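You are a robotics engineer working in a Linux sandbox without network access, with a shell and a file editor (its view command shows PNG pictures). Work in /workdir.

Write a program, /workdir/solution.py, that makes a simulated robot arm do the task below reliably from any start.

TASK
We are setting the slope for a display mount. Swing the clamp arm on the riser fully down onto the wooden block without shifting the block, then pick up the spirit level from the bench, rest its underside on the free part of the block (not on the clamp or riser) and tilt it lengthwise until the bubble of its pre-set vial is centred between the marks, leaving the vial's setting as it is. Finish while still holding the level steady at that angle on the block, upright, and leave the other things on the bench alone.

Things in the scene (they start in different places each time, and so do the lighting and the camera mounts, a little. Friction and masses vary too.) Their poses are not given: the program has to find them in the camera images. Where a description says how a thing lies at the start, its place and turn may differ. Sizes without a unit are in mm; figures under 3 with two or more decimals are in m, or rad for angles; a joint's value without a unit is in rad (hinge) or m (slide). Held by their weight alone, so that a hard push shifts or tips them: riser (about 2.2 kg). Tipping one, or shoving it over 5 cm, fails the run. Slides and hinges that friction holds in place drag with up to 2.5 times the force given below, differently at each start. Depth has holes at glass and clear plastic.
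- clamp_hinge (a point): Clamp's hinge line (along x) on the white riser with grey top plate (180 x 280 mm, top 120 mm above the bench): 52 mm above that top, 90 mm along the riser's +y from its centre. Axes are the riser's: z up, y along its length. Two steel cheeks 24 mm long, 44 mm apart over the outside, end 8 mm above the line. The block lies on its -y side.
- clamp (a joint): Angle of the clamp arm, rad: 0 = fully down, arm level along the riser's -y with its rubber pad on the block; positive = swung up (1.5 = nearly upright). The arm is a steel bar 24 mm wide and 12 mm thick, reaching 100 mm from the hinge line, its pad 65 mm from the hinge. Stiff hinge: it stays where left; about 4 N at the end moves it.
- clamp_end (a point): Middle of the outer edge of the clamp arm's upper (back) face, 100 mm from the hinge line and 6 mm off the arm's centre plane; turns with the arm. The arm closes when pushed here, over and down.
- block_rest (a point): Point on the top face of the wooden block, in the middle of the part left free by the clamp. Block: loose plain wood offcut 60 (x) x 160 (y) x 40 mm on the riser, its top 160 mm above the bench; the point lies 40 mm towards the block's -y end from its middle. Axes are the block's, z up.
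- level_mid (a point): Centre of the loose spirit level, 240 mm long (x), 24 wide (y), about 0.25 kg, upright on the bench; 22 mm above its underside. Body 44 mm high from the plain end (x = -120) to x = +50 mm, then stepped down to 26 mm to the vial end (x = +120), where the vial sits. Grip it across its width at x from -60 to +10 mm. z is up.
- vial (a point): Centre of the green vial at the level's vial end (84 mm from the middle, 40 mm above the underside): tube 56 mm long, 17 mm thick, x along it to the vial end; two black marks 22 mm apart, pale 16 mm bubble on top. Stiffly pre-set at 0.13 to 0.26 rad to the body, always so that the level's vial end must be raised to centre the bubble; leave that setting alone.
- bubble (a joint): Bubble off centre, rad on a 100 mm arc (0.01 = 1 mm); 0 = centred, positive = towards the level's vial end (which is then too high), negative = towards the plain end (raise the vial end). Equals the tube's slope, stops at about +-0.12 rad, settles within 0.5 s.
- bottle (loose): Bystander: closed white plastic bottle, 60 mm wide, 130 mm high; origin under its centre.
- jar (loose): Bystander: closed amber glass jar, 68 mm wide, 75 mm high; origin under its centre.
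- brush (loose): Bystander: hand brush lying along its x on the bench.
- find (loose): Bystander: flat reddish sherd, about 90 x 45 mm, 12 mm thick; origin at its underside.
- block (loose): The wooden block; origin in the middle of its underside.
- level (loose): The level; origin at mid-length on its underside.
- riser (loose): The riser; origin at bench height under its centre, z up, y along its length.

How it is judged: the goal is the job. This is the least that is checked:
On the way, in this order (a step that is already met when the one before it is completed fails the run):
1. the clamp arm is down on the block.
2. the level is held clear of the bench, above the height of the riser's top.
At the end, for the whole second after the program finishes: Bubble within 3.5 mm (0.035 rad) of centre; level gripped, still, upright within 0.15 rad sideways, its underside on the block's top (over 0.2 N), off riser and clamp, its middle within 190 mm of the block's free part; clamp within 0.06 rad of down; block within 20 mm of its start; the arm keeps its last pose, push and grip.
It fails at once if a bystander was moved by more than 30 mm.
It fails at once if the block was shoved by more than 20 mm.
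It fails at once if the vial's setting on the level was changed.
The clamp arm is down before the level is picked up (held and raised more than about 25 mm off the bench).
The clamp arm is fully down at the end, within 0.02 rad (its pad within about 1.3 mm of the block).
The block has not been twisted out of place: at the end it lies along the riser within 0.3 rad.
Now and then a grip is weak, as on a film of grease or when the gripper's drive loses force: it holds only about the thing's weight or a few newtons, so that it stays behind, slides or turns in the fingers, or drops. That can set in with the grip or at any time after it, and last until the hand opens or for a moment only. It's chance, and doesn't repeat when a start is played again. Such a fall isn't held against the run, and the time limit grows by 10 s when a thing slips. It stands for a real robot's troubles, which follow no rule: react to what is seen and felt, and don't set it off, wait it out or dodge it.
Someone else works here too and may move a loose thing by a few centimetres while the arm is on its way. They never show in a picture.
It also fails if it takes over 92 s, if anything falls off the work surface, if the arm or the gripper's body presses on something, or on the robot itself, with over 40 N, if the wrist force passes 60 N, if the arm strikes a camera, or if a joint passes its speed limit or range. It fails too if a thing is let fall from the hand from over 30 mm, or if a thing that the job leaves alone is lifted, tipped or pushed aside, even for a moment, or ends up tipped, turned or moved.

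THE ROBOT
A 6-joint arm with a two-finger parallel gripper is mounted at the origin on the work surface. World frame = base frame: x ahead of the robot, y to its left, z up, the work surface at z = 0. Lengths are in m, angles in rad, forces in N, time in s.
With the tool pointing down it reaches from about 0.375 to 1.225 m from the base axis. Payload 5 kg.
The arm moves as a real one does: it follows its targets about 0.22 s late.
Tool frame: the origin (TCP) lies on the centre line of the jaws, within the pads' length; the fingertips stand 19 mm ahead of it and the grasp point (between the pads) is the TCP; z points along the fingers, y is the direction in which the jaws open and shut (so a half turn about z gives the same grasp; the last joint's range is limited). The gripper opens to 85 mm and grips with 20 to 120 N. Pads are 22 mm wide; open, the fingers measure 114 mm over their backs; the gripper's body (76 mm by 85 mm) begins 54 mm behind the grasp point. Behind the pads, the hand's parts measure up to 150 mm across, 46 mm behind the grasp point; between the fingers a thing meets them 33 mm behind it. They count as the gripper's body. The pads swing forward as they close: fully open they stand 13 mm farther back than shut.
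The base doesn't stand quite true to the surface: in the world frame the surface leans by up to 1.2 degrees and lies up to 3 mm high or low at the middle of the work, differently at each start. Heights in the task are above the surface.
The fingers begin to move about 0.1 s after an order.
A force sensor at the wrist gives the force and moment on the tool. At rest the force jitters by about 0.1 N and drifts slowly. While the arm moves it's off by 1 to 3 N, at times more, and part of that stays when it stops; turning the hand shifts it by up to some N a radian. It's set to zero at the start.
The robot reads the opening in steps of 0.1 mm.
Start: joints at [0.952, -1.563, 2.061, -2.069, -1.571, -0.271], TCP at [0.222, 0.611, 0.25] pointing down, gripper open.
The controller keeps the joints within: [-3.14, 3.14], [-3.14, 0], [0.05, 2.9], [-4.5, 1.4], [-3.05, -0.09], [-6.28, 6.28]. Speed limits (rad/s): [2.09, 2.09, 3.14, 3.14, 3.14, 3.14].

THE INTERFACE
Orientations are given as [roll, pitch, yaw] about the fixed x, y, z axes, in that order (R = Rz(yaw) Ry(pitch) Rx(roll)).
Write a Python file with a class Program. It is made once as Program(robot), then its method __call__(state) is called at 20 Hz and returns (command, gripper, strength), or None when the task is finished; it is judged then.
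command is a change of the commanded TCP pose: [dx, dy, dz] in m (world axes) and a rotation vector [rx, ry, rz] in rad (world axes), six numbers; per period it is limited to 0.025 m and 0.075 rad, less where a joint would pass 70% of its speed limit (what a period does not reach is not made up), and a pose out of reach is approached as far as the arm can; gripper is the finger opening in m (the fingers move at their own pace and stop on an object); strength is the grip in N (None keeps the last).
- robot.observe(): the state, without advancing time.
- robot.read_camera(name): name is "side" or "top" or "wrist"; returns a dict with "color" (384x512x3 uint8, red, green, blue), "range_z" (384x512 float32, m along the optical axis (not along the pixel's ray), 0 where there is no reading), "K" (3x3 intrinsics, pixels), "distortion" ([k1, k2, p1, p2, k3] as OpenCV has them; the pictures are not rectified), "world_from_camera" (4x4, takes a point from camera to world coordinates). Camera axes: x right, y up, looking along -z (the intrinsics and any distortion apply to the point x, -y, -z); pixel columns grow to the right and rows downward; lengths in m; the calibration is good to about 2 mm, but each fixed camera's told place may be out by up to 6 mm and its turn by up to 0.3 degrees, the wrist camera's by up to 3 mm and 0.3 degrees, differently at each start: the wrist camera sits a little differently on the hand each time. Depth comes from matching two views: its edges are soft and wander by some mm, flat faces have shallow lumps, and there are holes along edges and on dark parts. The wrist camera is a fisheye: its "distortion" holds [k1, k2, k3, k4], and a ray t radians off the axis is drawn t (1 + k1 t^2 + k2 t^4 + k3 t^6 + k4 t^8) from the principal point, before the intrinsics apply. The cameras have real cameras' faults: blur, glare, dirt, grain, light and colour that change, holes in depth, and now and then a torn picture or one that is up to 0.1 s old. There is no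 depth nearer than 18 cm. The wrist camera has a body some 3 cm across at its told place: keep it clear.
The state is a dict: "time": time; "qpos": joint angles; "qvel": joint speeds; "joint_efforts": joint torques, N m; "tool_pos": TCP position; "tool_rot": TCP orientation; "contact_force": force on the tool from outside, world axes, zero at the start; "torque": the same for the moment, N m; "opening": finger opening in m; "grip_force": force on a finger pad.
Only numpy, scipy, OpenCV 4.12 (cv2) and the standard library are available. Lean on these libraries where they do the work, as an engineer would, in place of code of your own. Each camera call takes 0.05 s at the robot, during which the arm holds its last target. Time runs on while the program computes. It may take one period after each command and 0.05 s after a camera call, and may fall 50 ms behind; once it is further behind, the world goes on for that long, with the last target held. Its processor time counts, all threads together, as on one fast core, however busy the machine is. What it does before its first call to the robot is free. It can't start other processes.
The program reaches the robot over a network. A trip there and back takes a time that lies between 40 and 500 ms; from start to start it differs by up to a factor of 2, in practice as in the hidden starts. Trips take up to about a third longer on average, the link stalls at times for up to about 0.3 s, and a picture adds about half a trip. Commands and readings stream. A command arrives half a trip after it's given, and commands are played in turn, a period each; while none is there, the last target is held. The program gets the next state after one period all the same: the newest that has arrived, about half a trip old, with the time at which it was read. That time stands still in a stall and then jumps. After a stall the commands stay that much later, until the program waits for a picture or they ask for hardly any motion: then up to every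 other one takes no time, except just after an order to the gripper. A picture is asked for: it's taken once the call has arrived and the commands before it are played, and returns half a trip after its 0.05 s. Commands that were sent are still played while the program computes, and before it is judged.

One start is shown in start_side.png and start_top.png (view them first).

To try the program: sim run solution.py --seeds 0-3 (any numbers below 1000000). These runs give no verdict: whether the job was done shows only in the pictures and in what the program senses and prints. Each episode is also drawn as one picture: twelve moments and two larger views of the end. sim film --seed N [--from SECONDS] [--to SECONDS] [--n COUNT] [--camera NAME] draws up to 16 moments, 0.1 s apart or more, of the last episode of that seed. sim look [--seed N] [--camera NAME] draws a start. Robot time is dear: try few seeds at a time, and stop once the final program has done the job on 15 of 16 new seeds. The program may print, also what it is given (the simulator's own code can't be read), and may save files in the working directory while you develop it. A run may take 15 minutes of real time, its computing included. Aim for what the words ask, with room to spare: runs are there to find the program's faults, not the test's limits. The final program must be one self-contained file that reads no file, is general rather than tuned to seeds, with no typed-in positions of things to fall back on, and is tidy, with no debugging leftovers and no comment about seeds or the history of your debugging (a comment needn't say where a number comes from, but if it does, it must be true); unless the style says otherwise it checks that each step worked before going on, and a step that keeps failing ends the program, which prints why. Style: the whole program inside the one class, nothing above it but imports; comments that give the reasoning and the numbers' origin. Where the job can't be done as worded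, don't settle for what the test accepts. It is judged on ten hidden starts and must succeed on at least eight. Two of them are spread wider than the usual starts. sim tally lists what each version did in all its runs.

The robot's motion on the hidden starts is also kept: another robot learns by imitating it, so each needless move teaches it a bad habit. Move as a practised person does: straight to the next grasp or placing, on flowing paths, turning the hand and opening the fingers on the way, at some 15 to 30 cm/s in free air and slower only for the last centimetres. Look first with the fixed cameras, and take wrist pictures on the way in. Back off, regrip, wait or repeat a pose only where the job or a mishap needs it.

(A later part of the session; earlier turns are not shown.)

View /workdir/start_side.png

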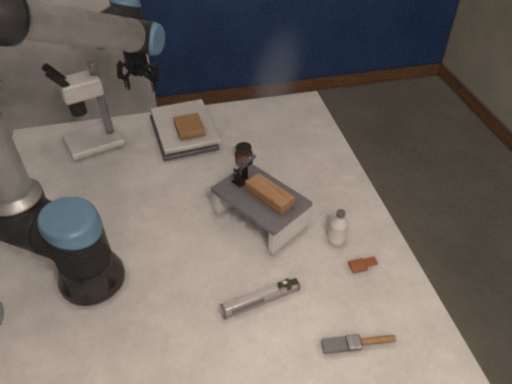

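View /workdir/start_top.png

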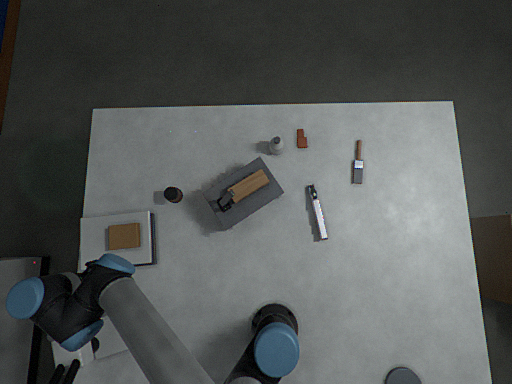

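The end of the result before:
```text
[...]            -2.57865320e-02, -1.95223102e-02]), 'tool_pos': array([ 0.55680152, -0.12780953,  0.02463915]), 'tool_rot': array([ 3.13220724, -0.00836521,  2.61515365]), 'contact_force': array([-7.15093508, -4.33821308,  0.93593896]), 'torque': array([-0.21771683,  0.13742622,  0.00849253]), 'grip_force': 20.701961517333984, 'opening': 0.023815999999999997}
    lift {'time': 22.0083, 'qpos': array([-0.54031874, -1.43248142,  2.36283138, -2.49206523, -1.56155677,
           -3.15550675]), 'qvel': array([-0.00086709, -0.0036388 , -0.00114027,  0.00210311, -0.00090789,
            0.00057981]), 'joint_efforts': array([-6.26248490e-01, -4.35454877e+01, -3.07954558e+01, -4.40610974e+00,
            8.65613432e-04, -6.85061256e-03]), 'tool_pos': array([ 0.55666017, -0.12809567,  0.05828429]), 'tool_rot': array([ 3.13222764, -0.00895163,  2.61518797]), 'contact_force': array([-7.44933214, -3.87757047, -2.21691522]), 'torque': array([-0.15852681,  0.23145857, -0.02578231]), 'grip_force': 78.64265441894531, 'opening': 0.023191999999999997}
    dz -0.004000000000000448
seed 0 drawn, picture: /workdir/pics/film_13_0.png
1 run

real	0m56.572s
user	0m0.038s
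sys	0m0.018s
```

View /workdir/pics/film_13_0.png

```bash
cd /workdir; cat >> lib.py <<'E'
from scipy.spatial.transform import Rotation
def run(t): return pickle.load(open(f'/workdir/data/{t}.pkl','rb'))
def grid(ims,n):
    ims=list(ims)
    while len(ims)%n: ims.append(np.zeros_like(ims[0]))
    return np.vstack([np.hstack(ims[i:i+n]) for i in range(0,len(ims),n)])
def label(im,t):
    im=np.ascontiguousarray(im);cv2.putText(im,t,(3,14),0,.45,(0,0,0),3);cv2.putText(im,t,(3,14),0,.45,(0,255,255),1);return im
E
cat > v.py <<'E'
from lib import *
L=run('a_0');w=[(c,st) for n,c,st in L['pics'] if n=='wrist']
ims=[]
for c,st in w[:11]:
    P,ok=cloud(c);ims+=[label(c['color'][...,::-1].copy(),'%.2f'%st['time']),hm(P[...,2],ok,-.02,.27)]
cv2.imwrite('pics/v.png',grid(ims,4))
for c,st in w:
    Rt=Rotation.from_euler('xyz',st['tool_rot']).as_matrix();T=c['world_from_camera'];print(st['time'],Rt.T@(T[:3,3]-st['tool_pos']))
for st,pose,sent,out in L['steps']:
    if st['time']<14: print('%.2f'%st['time'],(sent*1000).round(1),((st['tool_pos']-sent)*1000).round(1),st['contact_force'].round(1),st['torque'].round(2),round(st['opening'],4),round(st['grip_force'],1))
E
python3 v.py
```

View /workdir/pics/v.png

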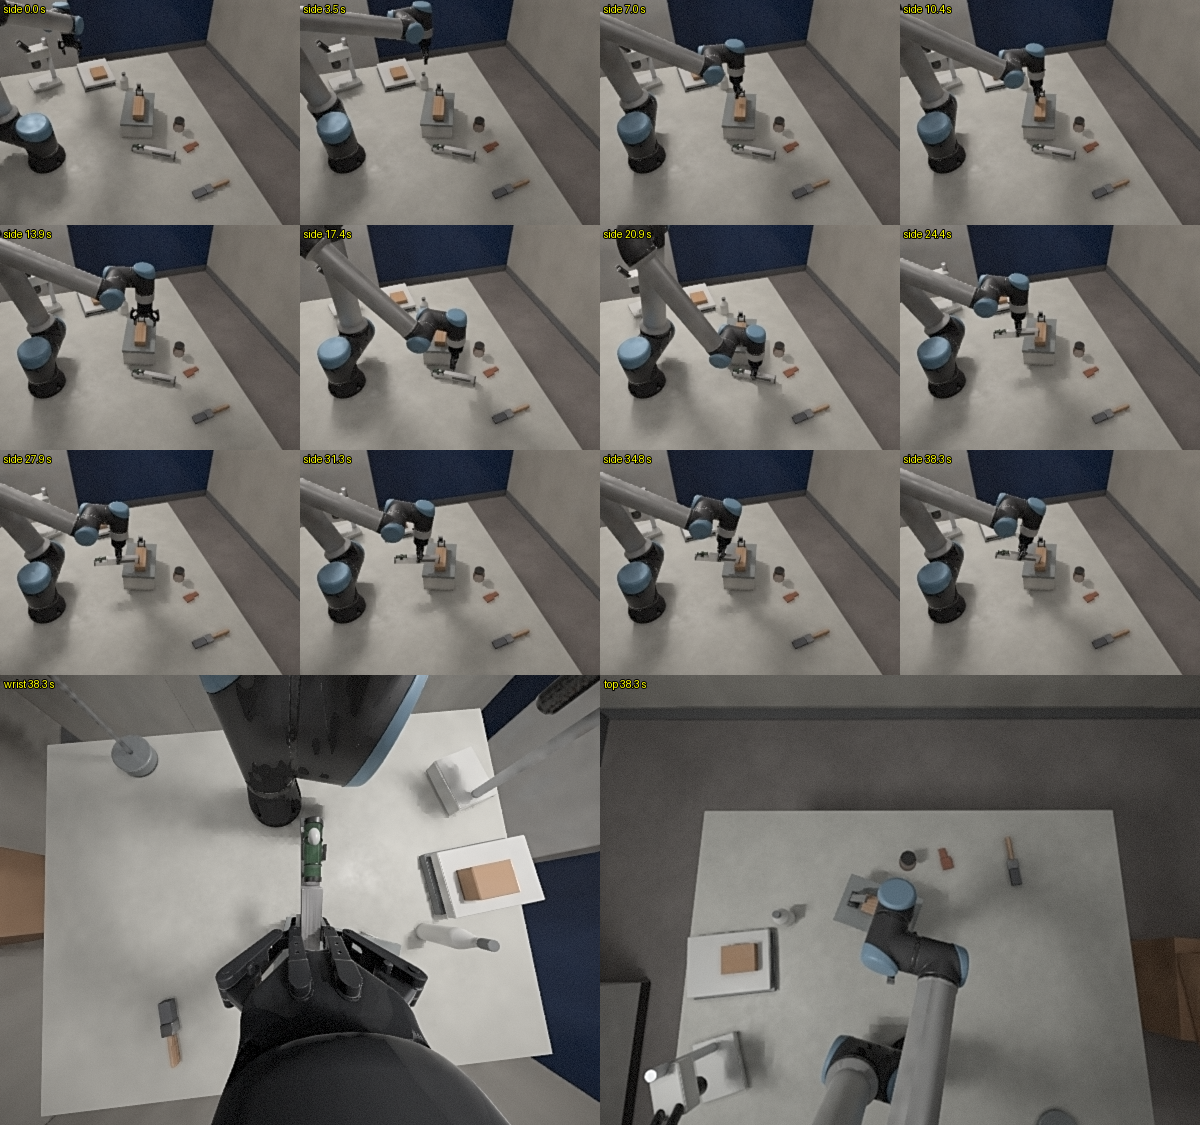

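```text
2.6833 [ 0.0646 -0.0205 -0.1246]
3.475 [ 0.0727 -0.0108 -0.1234]
4.5083 [ 0.07   -0.0173 -0.1281]
6.5417 [ 0.073  -0.0129 -0.1295]
7.2333 [ 0.0727 -0.0108 -0.1234]
12.175 [ 0.0727 -0.0108 -0.1234]
15.1917 [ 0.0742 -0.0071 -0.1323]
15.975 [ 0.0727 -0.0107 -0.1234]
17.2333 [ 0.0725 -0.0108 -0.1332]
17.925 [ 0.0727 -0.0108 -0.1234]
19.5167 [ 0.0727 -0.0107 -0.1237]
20.9083 [ 0.0727 -0.0108 -0.1234]
22.2 [ 0.0727 -0.0107 -0.1234]
24.8917 [ 0.0727 -0.0108 -0.1234]
28.575 [ 0.0727 -0.0107 -0.1234]
29.5583 [ 0.0727 -0.0108 -0.1234]
30.5833 [ 0.0727 -0.0107 -0.1234]
31.575 [ 0.0727 -0.0108 -0.1234]
32.5667 [ 0.0727 -0.0107 -0.1234]
33.55 [ 0.0727 -0.0108 -0.1234]
34.5333 [ 0.0727 -0.0108 -0.1234]
35.5167 [ 0.0727 -0.0107 -0.1234]
36.5 [ 0.0727 -0.0108 -0.1234]
0.00 [222.4 610.1 251. ] [-0.9  0.9 -0.7] [0. 0. 0.] [-0. -0.  0.] 0.0854 0.0
0.54 [223.7 608.8 252. ] [-2.1  2.3 -1.7] [-0.   0.1 -0. ] [-0.01 -0.01  0.  ] 0.0854 0.0
0.59 [226.2 606.  254. ] [-4.7  5.1 -3.7] [-0.1  0.2 -0.1] [ 0.01 -0.01 -0.01] 0.0854 0.0
0.64 [229.8 602.1 256.8] [-8.3  9.  -6.5] [-0.1  0.   0.1] [ 0.   -0.01  0.01] 0.0854 0.0
0.69 [234.5 597.1 260.3] [-12.9  14.  -10. ] [-0.4  0.2 -0.1] [ 0.01  0.01 -0.01] 0.0849 0.0
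0.74 [240.3 590.8 264.6] [-18.4  19.9 -14.1] [-0.7  0.1 -0.4] [0.02 0.04 0.01] 0.0787 0.0
0.79 [247.1 583.4 269.5] [-24.7  26.7 -18.5] [-0.6  0.8 -0.7] [ 0.06  0.03 -0.  ] 0.0721 0.0
0.84 [255.1 574.9 275. ] [-31.5  34.  -23.2] [-0.5  0.1 -0.3] [ 0.07  0.05 -0.01] 0.0651 0.0
0.89 [263.7 565.6 280.7] [-38.3  41.3 -27.4] [-0.9 -0.2 -1.2] [0.08 0.08 0.  ] 0.0578 0.0
0.94 [272.3 556.2 286.2] [-44.2  47.7 -30.8] [-1.1 -0.4 -1.4] [0.08 0.06 0.01] 0.0503 0.0
0.99 [281.1 546.8 291.5] [-49.2  53.1 -33.3] [-0.5  1.2 -1. ] [0.08 0.07 0.  ] 0.0426 0.0
1.04 [289.9 537.3 296.5] [-53.2  57.6 -34.9] [0.3 1.5 0.3] [0.09 0.06 0.01] 0.0348 0.0
1.09 [298.8 527.7 301.3] [-56.3  61.1 -35.5] [-0.3  0.7 -0.3] [ 0.08  0.06 -0.  ] 0.0269 0.0
1.14 [307.7 518.1 305.8] [-58.5  63.7 -35.4] [ 0.8  1.4 -0. ] [0.05 0.03 0.  ] 0.0188 0.0
1.19 [316.7 508.4 310.1] [-60.1  65.5 -34.7] [ 1.2 -0.1 -0.3] [ 0.04 -0.   -0.01] 0.011 0.0
1.24 [325.7 498.6 314.1] [-61.2  66.9 -33.6] [ 0.   1.1 -0.4] [ 0.01 -0.02  0.01] 0.0033 0.0
1.29 [334.8 488.8 317.9] [-62.   67.9 -32.2] [-0.1 -0.9 -0.2] [ 0.   -0.04 -0.  ] 0.0001 0.0
1.34 [344.  478.9 321.4] [-62.6  68.7 -30.6] [ 0.8  0.7 -2.3] [-0.01 -0.06  0.  ] 0.0 0.0
1.39 [353.2 469.  324.6] [-63.2  69.3 -28.9] [ 2.   0.8 -0.4] [-0.02 -0.07 -0.01] 0.0 0.0
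1.44 [362.4 459.1 327.5] [-63.6  69.9 -27.1] [ 2.3 -2.6 -0.3] [-0.02 -0.08 -0.02] 0.0 0.0
1.49 [371.7 449.1 330.1] [-64.   70.4 -25.2] [3.2 0.2 0.5] [-0.04 -0.11 -0.02] 0.0 0.0
1.54 [381.  439.1 332.5] [-64.4  70.8 -23.3] [2.1 0.6 0.1] [-0.07 -0.1  -0.02] 0.0 0.0
1.59 [390.4 429.  334.5] [-64.8  71.1 -21.3] [2.3 0.1 1.1] [-0.04 -0.11 -0.02] 0.0 0.0
1.64 [399.8 418.9 336.2] [-65.1  71.5 -19.3] [ 3.8 -1.2  3. ] [-0.06 -0.11 -0.04] 0.0 0.0
1.69 [409.2 408.8 337.7] [-65.4  71.8 -17.3] [ 3.6 -2.4 -0.7] [-0.08 -0.13 -0.02] 0.0 0.0
1.74 [418.6 398.6 338.8] [-65.6  72.  -15.2] [ 3.9 -1.3  0.5] [-0.08 -0.13 -0.03] 0.0 0.0
1.79 [428.1 388.5 339.6] [-65.9  72.2 -13. ] [ 2.  -1.4 -0.7] [-0.1  -0.14 -0.02] 0.0 0.0
1.84 [437.6 378.3 340.1] [-66.1  72.4 -10.9] [ 4.6 -2.4 -0.2] [-0.09 -0.13 -0.03] 0.0 0.0
1.89 [447.  368.1 340.3] [-66.2  72.6  -8.7] [ 6.  -2.5  0.7] [-0.1  -0.15 -0.04] 0.0 0.0
1.94 [456.5 358.  340.1] [-66.4  72.7  -6.5] [ 6.4 -3.1 -0.4] [-0.1  -0.14 -0.04] 0.0 0.0
1.99 [466.  347.8 339.7] [-66.5  72.9  -4.3] [ 4.8 -2.2  0.6] [-0.13 -0.15 -0.05] 0.0 0.0
2.04 [475.4 337.7 338.9] [-66.5  72.9  -2.1] [ 6.2 -2.8 -0.1] [-0.14 -0.17 -0.04] 0.0 0.0
2.09 [484.2 328.2 337.9] [-66.   72.2   0.1] [ 4.9 -3.3  0.1] [-0.14 -0.16 -0.05] 0.0 0.0
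2.14 [491.8 320.1 336.8] [-64.1  70.3   2. ] [ 3.3 -2.3  0.7] [-0.15 -0.18 -0.04] 0.0 0.0
2.19 [498.3 313.2 335.7] [-61.1  67.    3.6] [ 3.7 -3.7 -0.3] [-0.16 -0.17 -0.06] 0.0 0.0
2.24 [503.5 307.6 334.7] [-56.9  62.5   4.8] [ 5.6 -5.3  0.6] [-0.15 -0.18 -0.06] 0.0 0.0
2.29 [507.6 303.2 333.9] [-51.6  56.7   5.6] [ 6.5 -3.6  0.9] [-0.18 -0.18 -0.06] 0.0 0.0
2.34 [510.4 300.1 333.3] [-45.2  49.9   5.8] [ 6.1 -3.6  0.3] [-0.22 -0.22 -0.05] 0.0 0.0
2.39 [511.9 298.6 332.9] [-38.   42.    5.5] [ 5.  -6.4 -0.8] [-0.26 -0.24 -0.06] 0.0 0.0
2.44 [512.8 297.6 332.7] [-30.9  34.3   4.9] [ 5.7 -4.2 -1.4] [-0.27 -0.28 -0.06] 0.0 0.0
2.49 [512.8 297.6 332.7] [-23.7  26.5   4. ] [ 4.4 -5.7 -0.7] [-0.29 -0.28 -0.08] 0.0 0.0
2.73 [512.8 297.6 332.7] [-3.8  4.3  0.7] [ 6.3 -5.6 -1.2] [-0.29 -0.26 -0.06] 0.0 0.0
2.78 [512.8 297.6 332.7] [-2.4  2.7  0.4] [ 6.6 -6.1 -1.2] [-0.27 -0.24 -0.07] 0.0 0.0
2.83 [512.8 297.6 332.7] [-1.4  1.7  0.3] [ 5.7 -5.7 -0. ] [-0.25 -0.23 -0.07] 0.0 0.0
2.88 [512.8 297.6 332.7] [-0.9  1.   0.2] [ 5.5 -6.4  0. ] [-0.24 -0.2  -0.06] 0.0 0.0
2.93 [512.8 297.6 332.7] [-0.5  0.6  0.1] [ 5.6 -5.8 -0.1] [-0.25 -0.22 -0.05] 0.0 0.0
2.98 [512.8 297.6 332.7] [-0.3  0.4  0.1] [ 5.5 -6.   0.1] [-0.24 -0.18 -0.07] 0.0 0.0
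3.03 [512.8 297.6 332.7] [-0.2  0.2  0. ] [ 5.5 -6.1 -0. ] [-0.22 -0.19 -0.06] 0.0 0.0
3.08 [512.8 297.6 332.7] [-0.1  0.2  0. ] [ 5.6 -5.8 -0.1] [-0.23 -0.21 -0.06] 0.0 0.0
3.13 [512.8 297.6 332.7] [-0.1  0.1  0. ] [ 5.3 -5.7 -0.3] [-0.24 -0.19 -0.07] 0.0 0.0
3.18 [512.8 297.6 332.7] [-0.   0.1  0. ] [ 5.5 -5.9 -0.3] [-0.22 -0.19 -0.07] 0.0 0.0
3.23 [512.8 297.6 332.7] [-0.  0.  0.] [ 5.4 -6.  -0.5] [-0.23 -0.21 -0.07] 0.0 0.0
3.28 [513.  296.9 332.3] [-0.2  0.7  0.5] [ 5.3 -5.9 -0.1] [-0.23 -0.2  -0.08] 0.0 0.0
3.52 [513.7 295.  330.9] [-0.9  2.6  1.9] [ 5.6 -5.9 -0.3] [-0.23 -0.19 -0.07] 0.0 0.0
3.58 [514.8 291.8 328.6] [-1.9  5.8  4.1] [ 5.4 -5.8 -0.2] [-0.23 -0.2  -0.07] 0.0 0.0
3.62 [516.3 287.3 325.4] [-3.5 10.3  7.3] [ 5.5 -5.8 -0. ] [-0.22 -0.2  -0.08] 0.0 0.0
3.67 [518.2 281.7 321.4] [-5.4 15.8 11.3] [ 5.4 -5.6 -0.1] [-0.21 -0.19 -0.06] 0.0 0.0
3.73 [520.1 276.  317.4] [-7.2 21.3 15.2] [ 4.9 -5.7  0.2] [-0.2  -0.17 -0.07] 0.0 0.0
3.77 [522.1 270.4 313.3] [-8.9 26.3 18.8] [ 5.3 -5.7  0.5] [-0.17 -0.17 -0.07] 0.0 0.0
3.83 [524.  264.7 309.3] [-10.3  30.6  21.9] [ 5.8 -5.6  0.6] [-0.15 -0.16 -0.06] 0.0 0.0
3.88 [526.  259.  305.2] [-11.4  33.9  24.3] [ 5.8 -4.9  0.7] [-0.16 -0.15 -0.07] 0.0 0.0
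3.92 [527.9 253.3 301.2] [-12.2  36.3  26. ] [ 4.9 -5.1 -0.1] [-0.14 -0.17 -0.08] 0.0 0.0
3.98 [529.8 247.6 297.1] [-12.7  37.9  27.1] [ 4.9 -5.7  0.2] [-0.16 -0.18 -0.07] 0.0 0.0
4.03 [531.8 241.9 293. ] [-13.1  38.9  27.8] [ 4.7 -4.7  0.4] [-0.18 -0.18 -0.05] 0.0 0.0
4.08 [533.7 236.3 289.1] [-13.2  39.5  28.1] [ 6.  -6.4  1.1] [-0.19 -0.18 -0.08] 0.0 0.0
4.12 [535.2 231.8 285.9] [-12.9  38.7  27.6] [ 5.4 -7.2 -0.3] [-0.22 -0.18 -0.07] 0.0 0.0
4.17 [536.3 228.6 283.6] [-12.1  36.4  25.9] [ 5.4 -7.   0.4] [-0.2  -0.19 -0.06] 0.0 0.0
4.22 [536.9 226.7 282.2] [-10.9  32.8  23.3] [ 5.6 -7.1  0.5] [-0.21 -0.21 -0.06] 0.0 0.0
4.28 [537.2 226.1 281.8] [-9.2 27.8 19.8] [ 5.9 -6.2  1. ] [-0.21 -0.2  -0.07] 0.0 0.0
4.33 [537.1 225.  281.7] [-7.2 23.4 15.9] [ 4.8 -6.   0. ] [-0.26 -0.19 -0.06] 0.0 0.0
4.56 [536.9 222.7 281.5] [-1.1  7.4  3.1] [ 6.1 -5.4 -0.9] [-0.3  -0.22 -0.07] 0.0 0.0
4.61 [536.6 219.  281.1] [-0.3  9.6  2.4] [ 5.6 -6.  -0.1] [-0.27 -0.2  -0.08] 0.0 0.0
4.66 [536.3 215.1 280.7] [ 0.3 12.5  2.1] [ 5.6 -6.4 -0.2] [-0.25 -0.18 -0.06] 0.0 0.0
4.71 [536.  211.3 280.4] [ 0.8 15.8  2. ] [ 5.2 -6.2  0.1] [-0.21 -0.2  -0.07] 0.0 0.0
4.76 [535.7 207.4 280. ] [ 1.2 18.9  2.1] [ 5.3 -5.9 -0. ] [-0.18 -0.19 -0.06] 0.0 0.0
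4.81 [535.4 203.5 279.6] [ 1.6 21.7  2.3] [ 5.2 -6.  -0.2] [-0.16 -0.19 -0.06] 0.0 0.0
4.86 [535.1 199.6 279.2] [ 1.8 23.7  2.5] [ 5.8 -5.9 -0.2] [-0.16 -0.2  -0.07] 0.0 0.0
4.91 [534.8 195.8 278.7] [ 1.9 25.1  2.6] [ 6.2 -5.8  0.1] [-0.16 -0.19 -0.08] 0.0 0.0
4.96 [534.5 191.9 278.1] [ 2. 26.  3.] [ 5.6 -5.6  0.4] [-0.2  -0.2  -0.06] 0.0 0.0
5.01 [534.2 188.1 277.3] [ 2.1 26.6  3.5] [ 6.2 -6.3  0. ] [-0.21 -0.19 -0.07] 0.0 0.0
5.06 [533.9 184.4 276.3] [ 2.1 26.8  4.1] [ 5.4 -6.4 -0.6] [-0.21 -0.2  -0.07] 0.0 0.0
5.11 [533.6 180.6 275.1] [ 2.2 26.9  4.9] [ 4.5 -6.  -0.7] [-0.22 -0.19 -0.07] 0.0 0.0
5.16 [533.3 177.  273.8] [ 2.2 26.8  5.8] [ 4.2 -6.6 -1.5] [-0.21 -0.18 -0.06] 0.0 0.0
5.21 [533.  173.4 272.3] [ 2.2 26.6  6.9] [ 5.7 -6.8 -0.5] [-0.23 -0.19 -0.08] 0.0 0.0
5.26 [532.7 169.9 270.6] [ 2.2 26.3  8. ] [ 5.7 -6.6  0.3] [-0.23 -0.18 -0.08] 0.0 0.0
5.31 [532.4 166.4 268.8] [ 2.1 26.   9.1] [ 5.8 -6.7 -0.8] [-0.22 -0.2  -0.07] 0.0 0.0
5.36 [532.2 163.1 266.8] [ 2.1 25.6 10.2] [ 5.3 -5.6  0.5] [-0.23 -0.18 -0.07] 0.0 0.0
5.41 [531.9 159.8 264.7] [ 2.1 25.1 11.3] [ 5.  -4.5 -0.9] [-0.01 -0.25 -0.07] -0.0 0.4
5.46 [531.7 156.6 262.4] [ 2.1 24.9 12.6] [3.6 2.5 4.4] [2.23 0.11 0.  ] -0.0 4.2
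5.51 [531.4 153.6 260. ] [ 2.2 24.4 13.9] [4.4 0.  7.3] [ 1.65 -0.1  -0.01] -0.0 3.3
5.56 [531.2 150.6 257.5] [ 2.3 23.7 15.1] [5.3 0.6 8.3] [ 1.58 -0.13 -0.01] -0.0 3.2
5.61 [530.9 147.8 254.8] [ 2.3 23.  16.3] [5.1 1.3 7.5] [ 1.66 -0.11 -0.02] -0.0 3.3
5.66 [530.7 145.1 252. ] [ 2.3 22.3 17.3] [5.1 0.9 7.6] [ 1.61 -0.06 -0.01] -0.0 3.3
5.71 [530.5 142.5 249.1] [ 2.2 21.5 18.3] [ -2.1 -11.6   2.3] [-1.32  2.07 -0.13] -0.0 3.2
5.76 [530.3 140.1 246. ] [ 1.8 20.5 18.8] [ 2.5 -2.7  3.9] [ 0.93  0.64 -0.05] -0.0 2.2
5.81 [530.1 137.8 242.9] [ 1.6 19.8 19.7] [ 2.1 -1.2  5.2] [ 1.1   0.85 -0.04] -0.0 2.6
5.86 [529.9 135.6 239.6] [ 1.6 18.9 20.5] [ 1.5 -1.5  4.9] [ 1.11  0.85 -0.04] -0.0 2.7
5.91 [529.8 133.6 236.3] [ 1.5 17.9 21.4] [ 2.  -1.8  5.1] [ 1.03  0.83 -0.06] -0.0 2.6
5.96 [529.6 131.8 232.8] [ 1.5 16.9 22.2] [ 2.4 -1.3  4.7] [ 0.95  0.77 -0.03] -0.0 2.5
6.01 [529.5 130.2 229.3] [ 1.3 15.8 22.9] [ 2.4 -3.1  3.4] [ 0.34  0.66 -0.06] -0.0 1.7
6.06 [529.3 128.7 225.7] [ 1.2 14.6 23.5] [ 2.6 -3.1  3.2] [ 0.51  0.65 -0.03] -0.0 1.8
6.11 [529.2 127.3 222. ] [ 1.2 13.5 24.2] [ 2.6 -3.7  3. ] [ 0.3   0.59 -0.04] 0.0 1.6
6.16 [529.1 126.  218.3] [ 1.1 12.5 24.7] [ 1.9 -4.2  3. ] [ 0.22  0.55 -0.04] 0.0 1.5
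6.21 [529.  124.9 214.7] [ 1.  11.5 25.1] [ 2.5 -5.1  2.5] [ 0.13  0.33 -0.04] 0.0 1.1
6.26 [528.9 124.1 212.5] [ 1.  10.2 24. ] [ 3.1 -7.9  4.4] [-0.53  0.02 -0.09] -0.0 0.0
6.31 [528.9 123.8 211.5] [ 1.4  8.4 22.2] [ -2.7 -17.1  28.4] [-2.42  1.26 -0.1 ] -0.0 0.0
6.36 [528.9 123.8 211.5] [ 1.8  6.5 19.4] [  2.5 -14.1  13.5] [-1.97  0.37 -0.11] -0.0 0.0
6.59 [528.9 123.8 211.5] [-0.3  1.5  3.5] [ 0.3 -4.1  0.3] [0.29 0.95 0.08] 0.0 0.0
6.64 [528.9 123.8 211.5] [-0.3  1.   2.1] [ 1.7 -5.2  0.4] [0.03 0.74 0.05] 0.0 0.0
6.69 [528.9 123.8 211.5] [-0.3  0.7  1.2] [ 2.3 -4.9  0.6] [0.02 0.69 0.05] 0.0 0.0
6.74 [528.9 123.8 211.5] [-0.3  0.4  0.7] [ 1.8 -4.9  0.5] [0.01 0.67 0.05] 0.0 0.0
6.79 [528.9 123.8 211.5] [-0.3  0.3  0.3] [ 1.9 -5.   0.3] [0.02 0.64 0.03] 0.0 0.0
6.84 [528.9 123.8 211.5] [-0.3  0.2  0.1] [ 1.8 -4.9  0.5] [0.01 0.64 0.04] 0.0 0.0
6.89 [528.9 123.8 211.5] [-0.3  0.2  0. ] [ 2.  -5.1  0.8] [-0.    0.64  0.04] 0.0 0.0
6.94 [528.9 123.8 211.5] [-0.3  0.2 -0.1] [ 1.8 -4.7  0.4] [0.02 0.64 0.05] 0.0 0.0
6.99 [528.9 123.8 211.5] [-0.3  0.1 -0.1] [ 2.1 -4.7  0.7] [0.03 0.63 0.05] 0.0 0.0
7.04 [528.9 123.8 211.1] [-0.3  0.1  0.3] [ 1.9 -4.7  0.6] [0.02 0.62 0.04] 0.0 0.0
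7.28 [528.9 123.9 210.7] [-0.2  0.1  0.6] [ 2.  -4.7  0.5] [-0.    0.62  0.02] 0.0 0.0
7.33 [528.9 123.9 210.3] [-0.3  0.1  1. ] [ 1.8 -4.7  0.2] [0.01 0.61 0.04] 0.0 0.0
7.38 [528.9 123.9 209.9] [-0.2  0.1  1.4] [ 2.  -5.1  0.4] [0.01 0.61 0.03] 0.0 0.0
7.43 [528.9 123.9 209.5] [-0.3  0.1  1.8] [ 1.8 -4.9  0.6] [-0.01  0.65  0.04] 0.0 0.0
7.48 [528.9 123.9 209.1] [-0.3  0.1  2.1] [ 2.  -4.8  0.5] [-0.01  0.62  0.03] 0.0 0.0
7.53 [528.9 123.9 208.7] [-0.2  0.1  2.3] [ 2.1 -4.9  0.5] [-0.03  0.58  0.03] 0.0 0.0
7.58 [528.9 123.9 208.3] [-0.2  0.1  2.4] [ 2.7 -5.1  0.4] [-0.06  0.51  0.02] 0.0 0.0
7.63 [528.9 123.9 207.9] [-0.2  0.1  2.6] [ 2.7 -5.2  0.4] [-0.07  0.44  0.02] 0.0 0.0
7.68 [528.9 123.9 207.5] [-0.2  0.   2.6] [ 2.7 -5.3  0.5] [-0.08  0.35  0.01] 0.0 0.0
7.73 [528.9 123.9 207.1] [-0.2  0.1  2.7] [ 3.3 -5.   0.5] [-0.11  0.28 -0.  ] 0.0 0.0
7.78 [528.9 123.9 206.7] [-0.1  0.   2.7] [ 4.  -5.2 -0.1] [-0.14  0.19 -0.01] 0.0 0.0
7.83 [528.9 123.9 206.3] [-0.1  0.   2.8] [ 4.1 -5.4  0.4] [-0.16  0.09 -0.02] 0.0 0.0
7.88 [528.9 123.9 205.9] [-0.1 -0.   2.8] [ 5.  -6.2  0.3] [-0.28 -0.07 -0.07] -0.0 0.0
7.93 [528.9 123.9 205.5] [-0.  -0.   2.8] [ 5.4 -5.5  0.2] [-0.25 -0.14 -0.06] 0.0 0.0
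7.98 [528.9 123.9 205.1] [-0.  -0.   2.9] [ 5.2 -6.  -0.1] [-0.23 -0.19 -0.07] 0.0 0.0
8.03 [528.9 123.9 204.7] [-0.  -0.   2.8] [ 5.3 -6.2 -0.1] [-0.22 -0.19 -0.08] 0.0 0.0
8.08 [528.9 123.9 204.3] [0.  0.  2.9] [ 5.7 -5.7  0.1] [-0.23 -0.19 -0.07] 0.0 0.0
8.13 [528.9 123.9 203.9] [ 0.  -0.   2.9] [ 5.5 -6.  -0.2] [-0.22 -0.2  -0.07] 0.0 0.0
8.18 [528.9 123.9 203.5] [ 0.  -0.   2.9] [ 5.4 -5.8  0.1] [-0.22 -0.22 -0.06] 0.0 0.0
8.23 [528.9 123.9 203.1] [ 0.  -0.   2.9] [ 5.5 -5.8  0.4] [-0.23 -0.19 -0.07] 0.0 0.0
8.28 [528.9 124.  202.7] [-0.   0.   2.8] [ 5.5 -5.9 -0.1] [-0.22 -0.19 -0.08] 0.0 0.0
8.33 [528.9 124.  202.3] [ 0.  -0.   2.9] [ 5.5 -6.6  0.3] [-0.22 -0.19 -0.07] 0.0 0.0
8.38 [528.9 124.  201.9] [ 0.  -0.   2.9] [ 5.2 -6.   0.4] [-0.23 -0.19 -0.07] 0.0 0.0
8.43 [528.9 124.  201.5] [ 0.  -0.   2.9] [ 5.  -6.3  0.2] [-0.23 -0.18 -0.07] 0.0 0.0
8.48 [528.9 124.  201.1] [-0.  -0.   2.8] [ 5.3 -6.   0.4] [-0.23 -0.18 -0.06] 0.0 0.0
8.53 [528.9 124.  200.7] [-0.  -0.   2.9] [ 5.4 -5.7  0. ] [-0.22 -0.18 -0.06] 0.0 0.0
8.58 [528.9 124.  200.3] [ 0.  -0.   2.9] [ 5.4 -5.7 -0.1] [-0.23 -0.19 -0.08] 0.0 0.0
8.63 [528.9 124.  199.9] [ 0.  -0.   2.9] [ 5.6 -6.4 -0.4] [-0.22 -0.2  -0.07] 0.0 0.0
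8.68 [528.9 124.  199.5] [ 0.  -0.   2.9] [ 5.4 -6.1 -0.2] [-0.23 -0.19 -0.06] 0.0 0.0
8.73 [528.9 124.  199.1] [ 0.  -0.   2.9] [ 5.8 -5.9  0.4] [-0.23 -0.19 -0.06] 0.0 0.0
8.78 [528.9 124.  198.7] [-0.  -0.   2.9] [ 6.  -5.8 -0. ] [-0.23 -0.2  -0.07] 0.0 0.0
8.83 [528.9 124.  198.3] [ 0.  -0.   2.9] [ 5.3 -5.9 -0.1] [-0.23 -0.18 -0.09] 0.0 0.0
8.88 [528.9 124.  197.9] [ 0.  -0.   2.9] [ 5.3 -6.  -0.1] [-0.23 -0.19 -0.07] 0.0 0.0
8.93 [528.9 124.  197.5] [ 0.  -0.   2.9] [ 4.8 -5.9  0.1] [-0.25 -0.19 -0.06] 0.0 0.0
8.98 [528.9 124.  197.1] [ 0.  -0.   2.9] [ 5.2 -6.2  0.5] [-0.22 -0.19 -0.06] 0.0 0.0
9.03 [528.9 124.  196.7] [ 0.  -0.   2.8] [ 5.4 -6.2  0.7] [-0.23 -0.18 -0.06] 0.0 0.0
9.08 [528.9 124.  196.3] [ 0.  -0.   2.9] [ 4.9 -6.2  0.3] [-0.24 -0.19 -0.06] 0.0 0.0
9.13 [528.9 124.  195.9] [ 0.  -0.   2.9] [ 5.4 -6.1  0.3] [-0.24 -0.18 -0.09] 0.0 0.0
9.18 [528.9 124.  195.5] [ 0.  -0.   2.9] [ 5.3 -6.1  0.2] [-0.21 -0.18 -0.07] 0.0 0.0
9.23 [528.9 124.  195.1] [ 0.  -0.   2.9] [ 5.3 -5.9 -0. ] [-0.21 -0.21 -0.07] 0.0 0.0
9.28 [528.9 124.1 194.7] [ 0.  -0.   2.9] [ 5.4 -6.   0.2] [-0.22 -0.18 -0.07] 0.0 0.0
9.33 [528.9 124.1 194.3] [ 0.  -0.   2.9] [ 5.6 -5.9  0. ] [-0.23 -0.18 -0.07] 0.0 0.0
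9.38 [528.9 124.1 193.9] [ 0.  -0.   2.9] [ 5.5 -5.9  0.2] [-0.22 -0.19 -0.08] 0.0 0.0
9.43 [528.9 124.1 193.5] [ 0.  -0.   2.9] [ 5.5 -5.9  0.3] [-0.22 -0.18 -0.07] 0.0 0.0
9.48 [528.9 124.1 193.1] [ 0.  -0.   2.9] [ 5.3 -6.   0.3] [-0.23 -0.19 -0.06] 0.0 0.0
9.53 [528.9 124.1 192.7] [ 0.  -0.   2.9] [ 5.7 -6.  -0.2] [-0.24 -0.21 -0.07] 0.0 0.0
9.58 [528.9 124.1 192.3] [-0.   0.   2.8] [ 5.5 -6.   0.1] [-0.23 -0.2  -0.06] 0.0 0.0
9.63 [528.9 124.1 191.9] [ 0.  -0.   2.9] [ 5.8 -6.1  0.1] [-0.23 -0.18 -0.07] 0.0 0.0
9.68 [528.9 124.1 191.5] [ 0.  -0.   2.9] [ 5.6 -6.2  0.2] [-0.22 -0.2  -0.08] 0.0 0.0
9.73 [528.9 124.1 191.1] [ 0.  -0.   2.9] [ 5.4 -6.  -0. ] [-0.23 -0.2  -0.07] 0.0 0.0
9.78 [528.9 124.1 190.7] [ 0.  -0.   2.9] [ 5.4 -6.1  0. ] [-0.24 -0.19 -0.06] 0.0 0.0
9.83 [528.9 124.1 190.3] [ 0.  -0.   2.9] [ 5.4 -6.1  0.3] [-0.23 -0.2  -0.05] 0.0 0.0
9.88 [528.9 124.1 189.9] [ 0.  -0.   2.9] [ 5.3 -6.2 -0. ] [-0.24 -0.18 -0.06] 0.0 0.0
9.93 [528.9 124.1 189.5] [ 0.  -0.   2.8] [ 5.  -5.8 -0.1] [-0.23 -0.17 -0.05] 0.0 0.0
9.98 [528.9 124.1 189.1] [0.  0.  2.9] [ 4.9 -5.7  0. ] [-0.25 -0.16 -0.08] 0.0 0.0
10.03 [528.9 124.1 188.7] [ 0.  -0.   2.9] [ 5.4 -5.6 -0.2] [-0.23 -0.14 -0.06] 0.0 0.0
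10.08 [528.9 124.1 188.3] [-0.  -0.   2.9] [ 5.3 -5.7  0.2] [-0.22 -0.13 -0.07] 0.0 0.0
10.13 [528.9 124.1 187.9] [-0.  -0.   2.9] [ 5.4 -5.9 -0.2] [-0.23 -0.13 -0.06] 0.0 0.0
10.18 [528.9 124.1 187.5] [-0.  -0.   2.9] [ 5.1 -5.7  0.1] [-0.23 -0.12 -0.07] 0.0 0.0
10.23 [528.8 124.1 187.1] [-0.  -0.   2.9] [ 4.6 -5.7  0.3] [-0.23 -0.11 -0.05] 0.0 0.0
10.28 [528.8 124.2 186.7] [-0.   0.   2.9] [ 5.  -6.   0.2] [-0.24 -0.09 -0.07] 0.0 0.0
10.33 [528.8 124.2 186.3] [-0.  -0.   2.8] [ 5.1 -6.   0. ] [-0.22 -0.07 -0.05] 0.0 0.0
10.38 [528.8 124.2 185.9] [-0.  -0.   2.8] [ 4.7 -6.   0.2] [-0.22 -0.06 -0.07] 0.0 0.0
10.43 [528.8 124.2 185.5] [-0.  -0.   2.9] [ 4.9 -6.   0.4] [-0.21 -0.06 -0.05] 0.0 0.0
10.48 [528.8 124.2 185.1] [-0.  -0.   2.8] [ 5.  -6.   0.4] [-0.23 -0.04 -0.06] 0.0 0.0
10.53 [528.8 124.2 184.7] [-0.  -0.   2.8] [ 4.8 -5.9  0.5] [-0.21 -0.02 -0.04] 0.0 0.0
10.58 [528.8 124.2 184.3] [-0.   0.   2.8] [ 4.4 -6.   0.5] [-0.22 -0.   -0.05] 0.0 0.0
10.63 [528.8 124.2 183.9] [-0.  -0.   2.8] [ 4.7 -6.4  0.7] [-0.22  0.03 -0.06] 0.0 0.0
10.68 [528.8 124.2 183.5] [-0.1  0.   2.8] [ 4.6 -6.   0.9] [-0.23  0.05 -0.04] 0.0 0.0
10.73 [528.8 124.2 183.1] [-0.  -0.   2.8] [ 4.3 -6.2  0.5] [-0.22  0.05 -0.04] 0.0 0.0
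10.78 [528.8 124.2 182.7] [-0.   0.   2.9] [ 3.3 -6.8  1.9] [-0.28  0.12 -0.04] 0.0 0.0
10.83 [528.8 124.2 182.3] [ 0.  -0.   2.9] [ 2.4 -7.4  4.2] [-0.41  0.33 -0.03] 0.0 0.0
10.88 [528.8 124.2 181.9] [ 0.1 -0.1  3. ] [ 1.  -8.   7.3] [-0.51  0.59 -0.  ] 0.0 0.0
10.93 [528.8 124.2 181.5] [ 0.2 -0.1  3.1] [-0. -9.  9.] [-0.6   0.8  -0.01] 0.0 0.0
10.98 [528.8 124.2 181.1] [ 0.1 -0.1  3.1] [  2.4 -10.6   1.8] [-1.1   0.42 -0.07] -0.0 0.0
11.03 [528.8 124.2 180.7] [-0.  -0.2  2.9] [  2.1 -11.    2.6] [-1.13  0.43 -0.1 ] -0.0 0.0
11.08 [528.8 124.2 180.3] [-0.  -0.2  2.9] [  2.2 -11.    2.1] [-1.14  0.42 -0.08] -0.0 0.0
11.13 [528.8 124.2 179.9] [-0.  -0.2  2.9] [  2.2 -11.2   2.4] [-1.14  0.42 -0.09] -0.0 0.0
11.18 [528.8 124.2 179.5] [-0.  -0.2  2.9] [  2.1 -10.6   1.9] [-1.14  0.39 -0.07] -0.0 0.0
11.23 [528.8 124.2 179.1] [ 0.1 -0.2  3. ] [-2.  -9.8 12.3] [-0.96  1.6  -0.07] -0.0 6.5
11.28 [528.8 124.2 178.7] [ 0.3 -0.2  3.3] [-3.5 -9.2 17.3] [-0.67  1.98 -0.07] -0.0 8.7
11.33 [528.8 124.2 180.7] [ 0.5 -0.1  1.2] [-5.1 -8.6 22.7] [-0.49  2.34 -0.03] -0.0 11.3
11.38 [528.8 124.2 180.7] [ 0.8 -0.1  1.2] [-6.3 -8.3 27.9] [-0.37  2.71 -0.06] 0.0 13.8
11.43 [528.8 124.2 180.7] [ 1.  -0.1  1.1] [-7.2 -7.7 32.9] [-0.26  3.05 -0.03] 0.0 16.4
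11.48 [528.8 124.2 180.7] [ 1.3 -0.1  1. ] [-8.5 -7.4 38. ] [-0.17  3.4  -0.05] 0.0 18.9
11.53 [528.8 124.2 180.7] [ 1.5 -0.1  1. ] [-8.1 -7.4 38.5] [-0.12  3.29 -0.06] 0.0 19.0
11.58 [528.8 124.2 180.7] [ 1.5 -0.1  1.1] [-2.7 -7.3 29.1] [-0.19  1.8  -0.07] 0.0 14.9
11.63 [528.8 124.2 180.7] [ 1.4 -0.1  1.2] [ 2.8 -7.3 21.5] [-0.2   0.22 -0.11] -0.0 10.9
11.68 [528.8 124.2 180.7] [ 1.4 -0.1  1.2] [ 6.2 -7.  16.9] [-0.17 -0.65 -0.1 ] -0.0 8.7
11.73 [528.8 124.2 180.7] [ 1.3 -0.1  1.2] [ 7.  -7.5 15.2] [-0.3  -0.77 -0.12] -0.0 7.8
11.78 [528.8 124.2 180.7] [ 1.3 -0.2  1.2] [ 7.4 -7.5 14.4] [-0.33 -0.86 -0.13] -0.0 7.4
11.83 [528.8 124.2 180.7] [ 1.3 -0.2  1.3] [ 7.6 -7.4 13.5] [-0.31 -1.   -0.12] -0.0 7.0
11.88 [528.8 124.2 180.7] [ 1.2 -0.2  1.2] [ 7.6 -7.5 13.2] [-0.34 -0.98 -0.14] -0.0 6.8
11.93 [528.8 124.2 180.7] [ 1.2 -0.2  1.3] [ 7.8 -7.6 13.2] [-0.36 -0.99 -0.13] -0.0 6.7
11.98 [528.8 124.2 182. ] [ 1.2 -0.1  0. ] [ 7.6 -7.8 13.4] [-0.46 -0.89 -0.14] -0.0 6.7
12.41 [528.8 124.1 184.2] [ 1.2 -0.1 -2.2] [ 7.7 -7.5 12.8] [-0.43 -1.   -0.13] -0.0 6.6
12.46 [528.9 123.9 188.4] [ 1.2  0.2 -6.4] [ 7.7 -7.5 12.7] [-0.38 -1.   -0.13] -0.0 6.6
12.51 [529.  123.3 194.4] [  1.1   0.8 -12.4] [ 7.9 -7.4 12.8] [-0.4  -1.02 -0.12] -0.0 6.6
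12.56 [529.1 122.  201.9] [  0.9   2.1 -19.9] [ 7.6 -7.8 11. ] [-0.56 -0.89 -0.11] -0.0 5.5
12.61 [529.4 119.5 211. ] [  0.3   4.5 -28.8] [ 6.8 -7.5  4.1] [-0.61 -0.63 -0.11] -0.0 1.9
12.66 [529.9 115.4 221.2] [ -0.7   8.7 -38.7] [ 5.2 -6.8 -0.6] [-0.39 -0.12 -0.1 ] -0.0 0.0
12.71 [530.5 109.7 230.9] [ -1.7  14.4 -47. ] [ 5.  -6.5 -0.6] [-0.22 -0.16 -0.07] -0.0 0.0
12.76 [531.2 103.5 238.6] [ -2.5  20.3 -51.7] [ 4.8 -5.8 -0.5] [-0.19 -0.19 -0.06] 0.0 0.0
12.81 [531.9  97.4 244.6] [ -3.1  25.9 -53.3] [ 4.9 -5.1 -1. ] [-0.19 -0.19 -0.07] 0.0 0.0
12.86 [532.6  91.3 249.5] [ -3.6  30.8 -52.3] [ 4.6 -5.3 -1.5] [-0.16 -0.17 -0.05] 0.0 0.0
12.91 [533.3  85.2 253.5] [ -3.9  34.9 -49.1] [ 5.4 -5.3 -1.6] [-0.12 -0.17 -0.07] 0.0 0.0
12.96 [534.   79.1 257. ] [ -4.1  37.9 -44.5] [ 5.6 -5.3  1.3] [-0.13 -0.18 -0.07] 0.0 0.0
13.01 [534.6  73.  259.9] [ -4.1  39.9 -39.2] [ 5.6 -6.7  0.1] [-0.13 -0.2  -0.09] 0.0 0.0
13.06 [535.3  66.9 262.4] [ -4.2  41.2 -34. ] [ 5.2 -4.2  1.1] [-0.14 -0.17 -0.07] 0.0005 0.0
13.11 [536.   60.8 264.6] [ -4.2  42.  -29.2] [ 5.3 -3.   0.3] [-0.14 -0.18 -0.07] 0.0072 0.0
13.16 [536.7  54.7 266.5] [ -4.2  42.6 -25. ] [ 5.9 -4.1  1.5] [-0.15 -0.18 -0.05] 0.0146 0.0
13.21 [537.4  48.7 268.1] [ -4.3  42.8 -21.4] [ 5.5 -4.2  1.1] [-0.14 -0.18 -0.05] 0.022 0.0
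13.26 [538.   42.6 269.5] [ -4.3  43.  -18.3] [ 4.4 -2.2  0.6] [-0.13 -0.16 -0.04] 0.0295 0.0
13.31 [538.7  36.5 270.6] [ -4.4  43.1 -15.7] [ 5.1 -3.2 -0.3] [-0.12 -0.15 -0.04] 0.037 0.0
13.36 [539.4  30.5 271.7] [ -4.5  43.2 -13.5] [ 5.6 -2.9 -0.3] [-0.11 -0.15 -0.03] 0.0445 0.0
13.41 [540.1  24.4 272.5] [ -4.5  43.2 -11.5] [ 5.2 -1.8 -0.2] [-0.09 -0.14 -0.04] 0.0519 0.0
13.46 [540.8  18.3 273.2] [-4.5 43.2 -9.8] [ 3.7 -1.   2.3] [-0.09 -0.14 -0.06] 0.0593 0.0
13.51 [541.4  12.3 273.7] [-4.6 43.2 -8.4] [ 3.  -0.3 -0.3] [-0.08 -0.11 -0.02] 0.0665 0.0
13.56 [542.1   6.2 274.2] [-4.6 43.2 -7. ] [ 2.4 -0.9 -0.1] [-0.07 -0.11 -0.02] 0.0734 0.0
13.61 [542.8   0.2 274.5] [-4.6 43.2 -5.8] [ 2.3 -0.7 -0.9] [-0.07 -0.09 -0.01] 0.0801 0.0
13.66 [543.5  -5.9 274.7] [-4.6 43.2 -4.7] [ 2.  -1.2  0.2] [-0.05 -0.08 -0.02] 0.0847 0.0
13.71 [544.1 -11.9 274.8] [-4.6 43.2 -3.7] [ 0.7 -0.6 -0.1] [-0.04 -0.08 -0.01] 0.085 0.0
13.76 [544.8 -18.  274.8] [-4.6 43.2 -2.8] [ 1.6 -0.8  0.6] [-0.05 -0.05  0.  ] 0.085 0.0
13.81 [545.5 -24.  274.7] [-4.6 43.2 -2. ] [-0.2 -1.4  0.7] [-0.03 -0.05 -0.02] 0.085 0.0
13.86 [546.2 -30.1 274.5] [-4.6 43.2 -1.1] [-0.5  0.1 -0. ] [-0.03 -0.04 -0.02] 0.085 0.0
13.91 [546.8 -36.1 274.1] [-4.6 43.2 -0.3] [-0.4 -1.1  0.4] [-0.01 -0.02 -0.  ] 0.085 0.0
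13.96 [547.5 -42.2 273.6] [-4.6 43.2  0.5] [-2.5 -0.6  2.1] [-0. -0.  0.] 0.085 0.0
```

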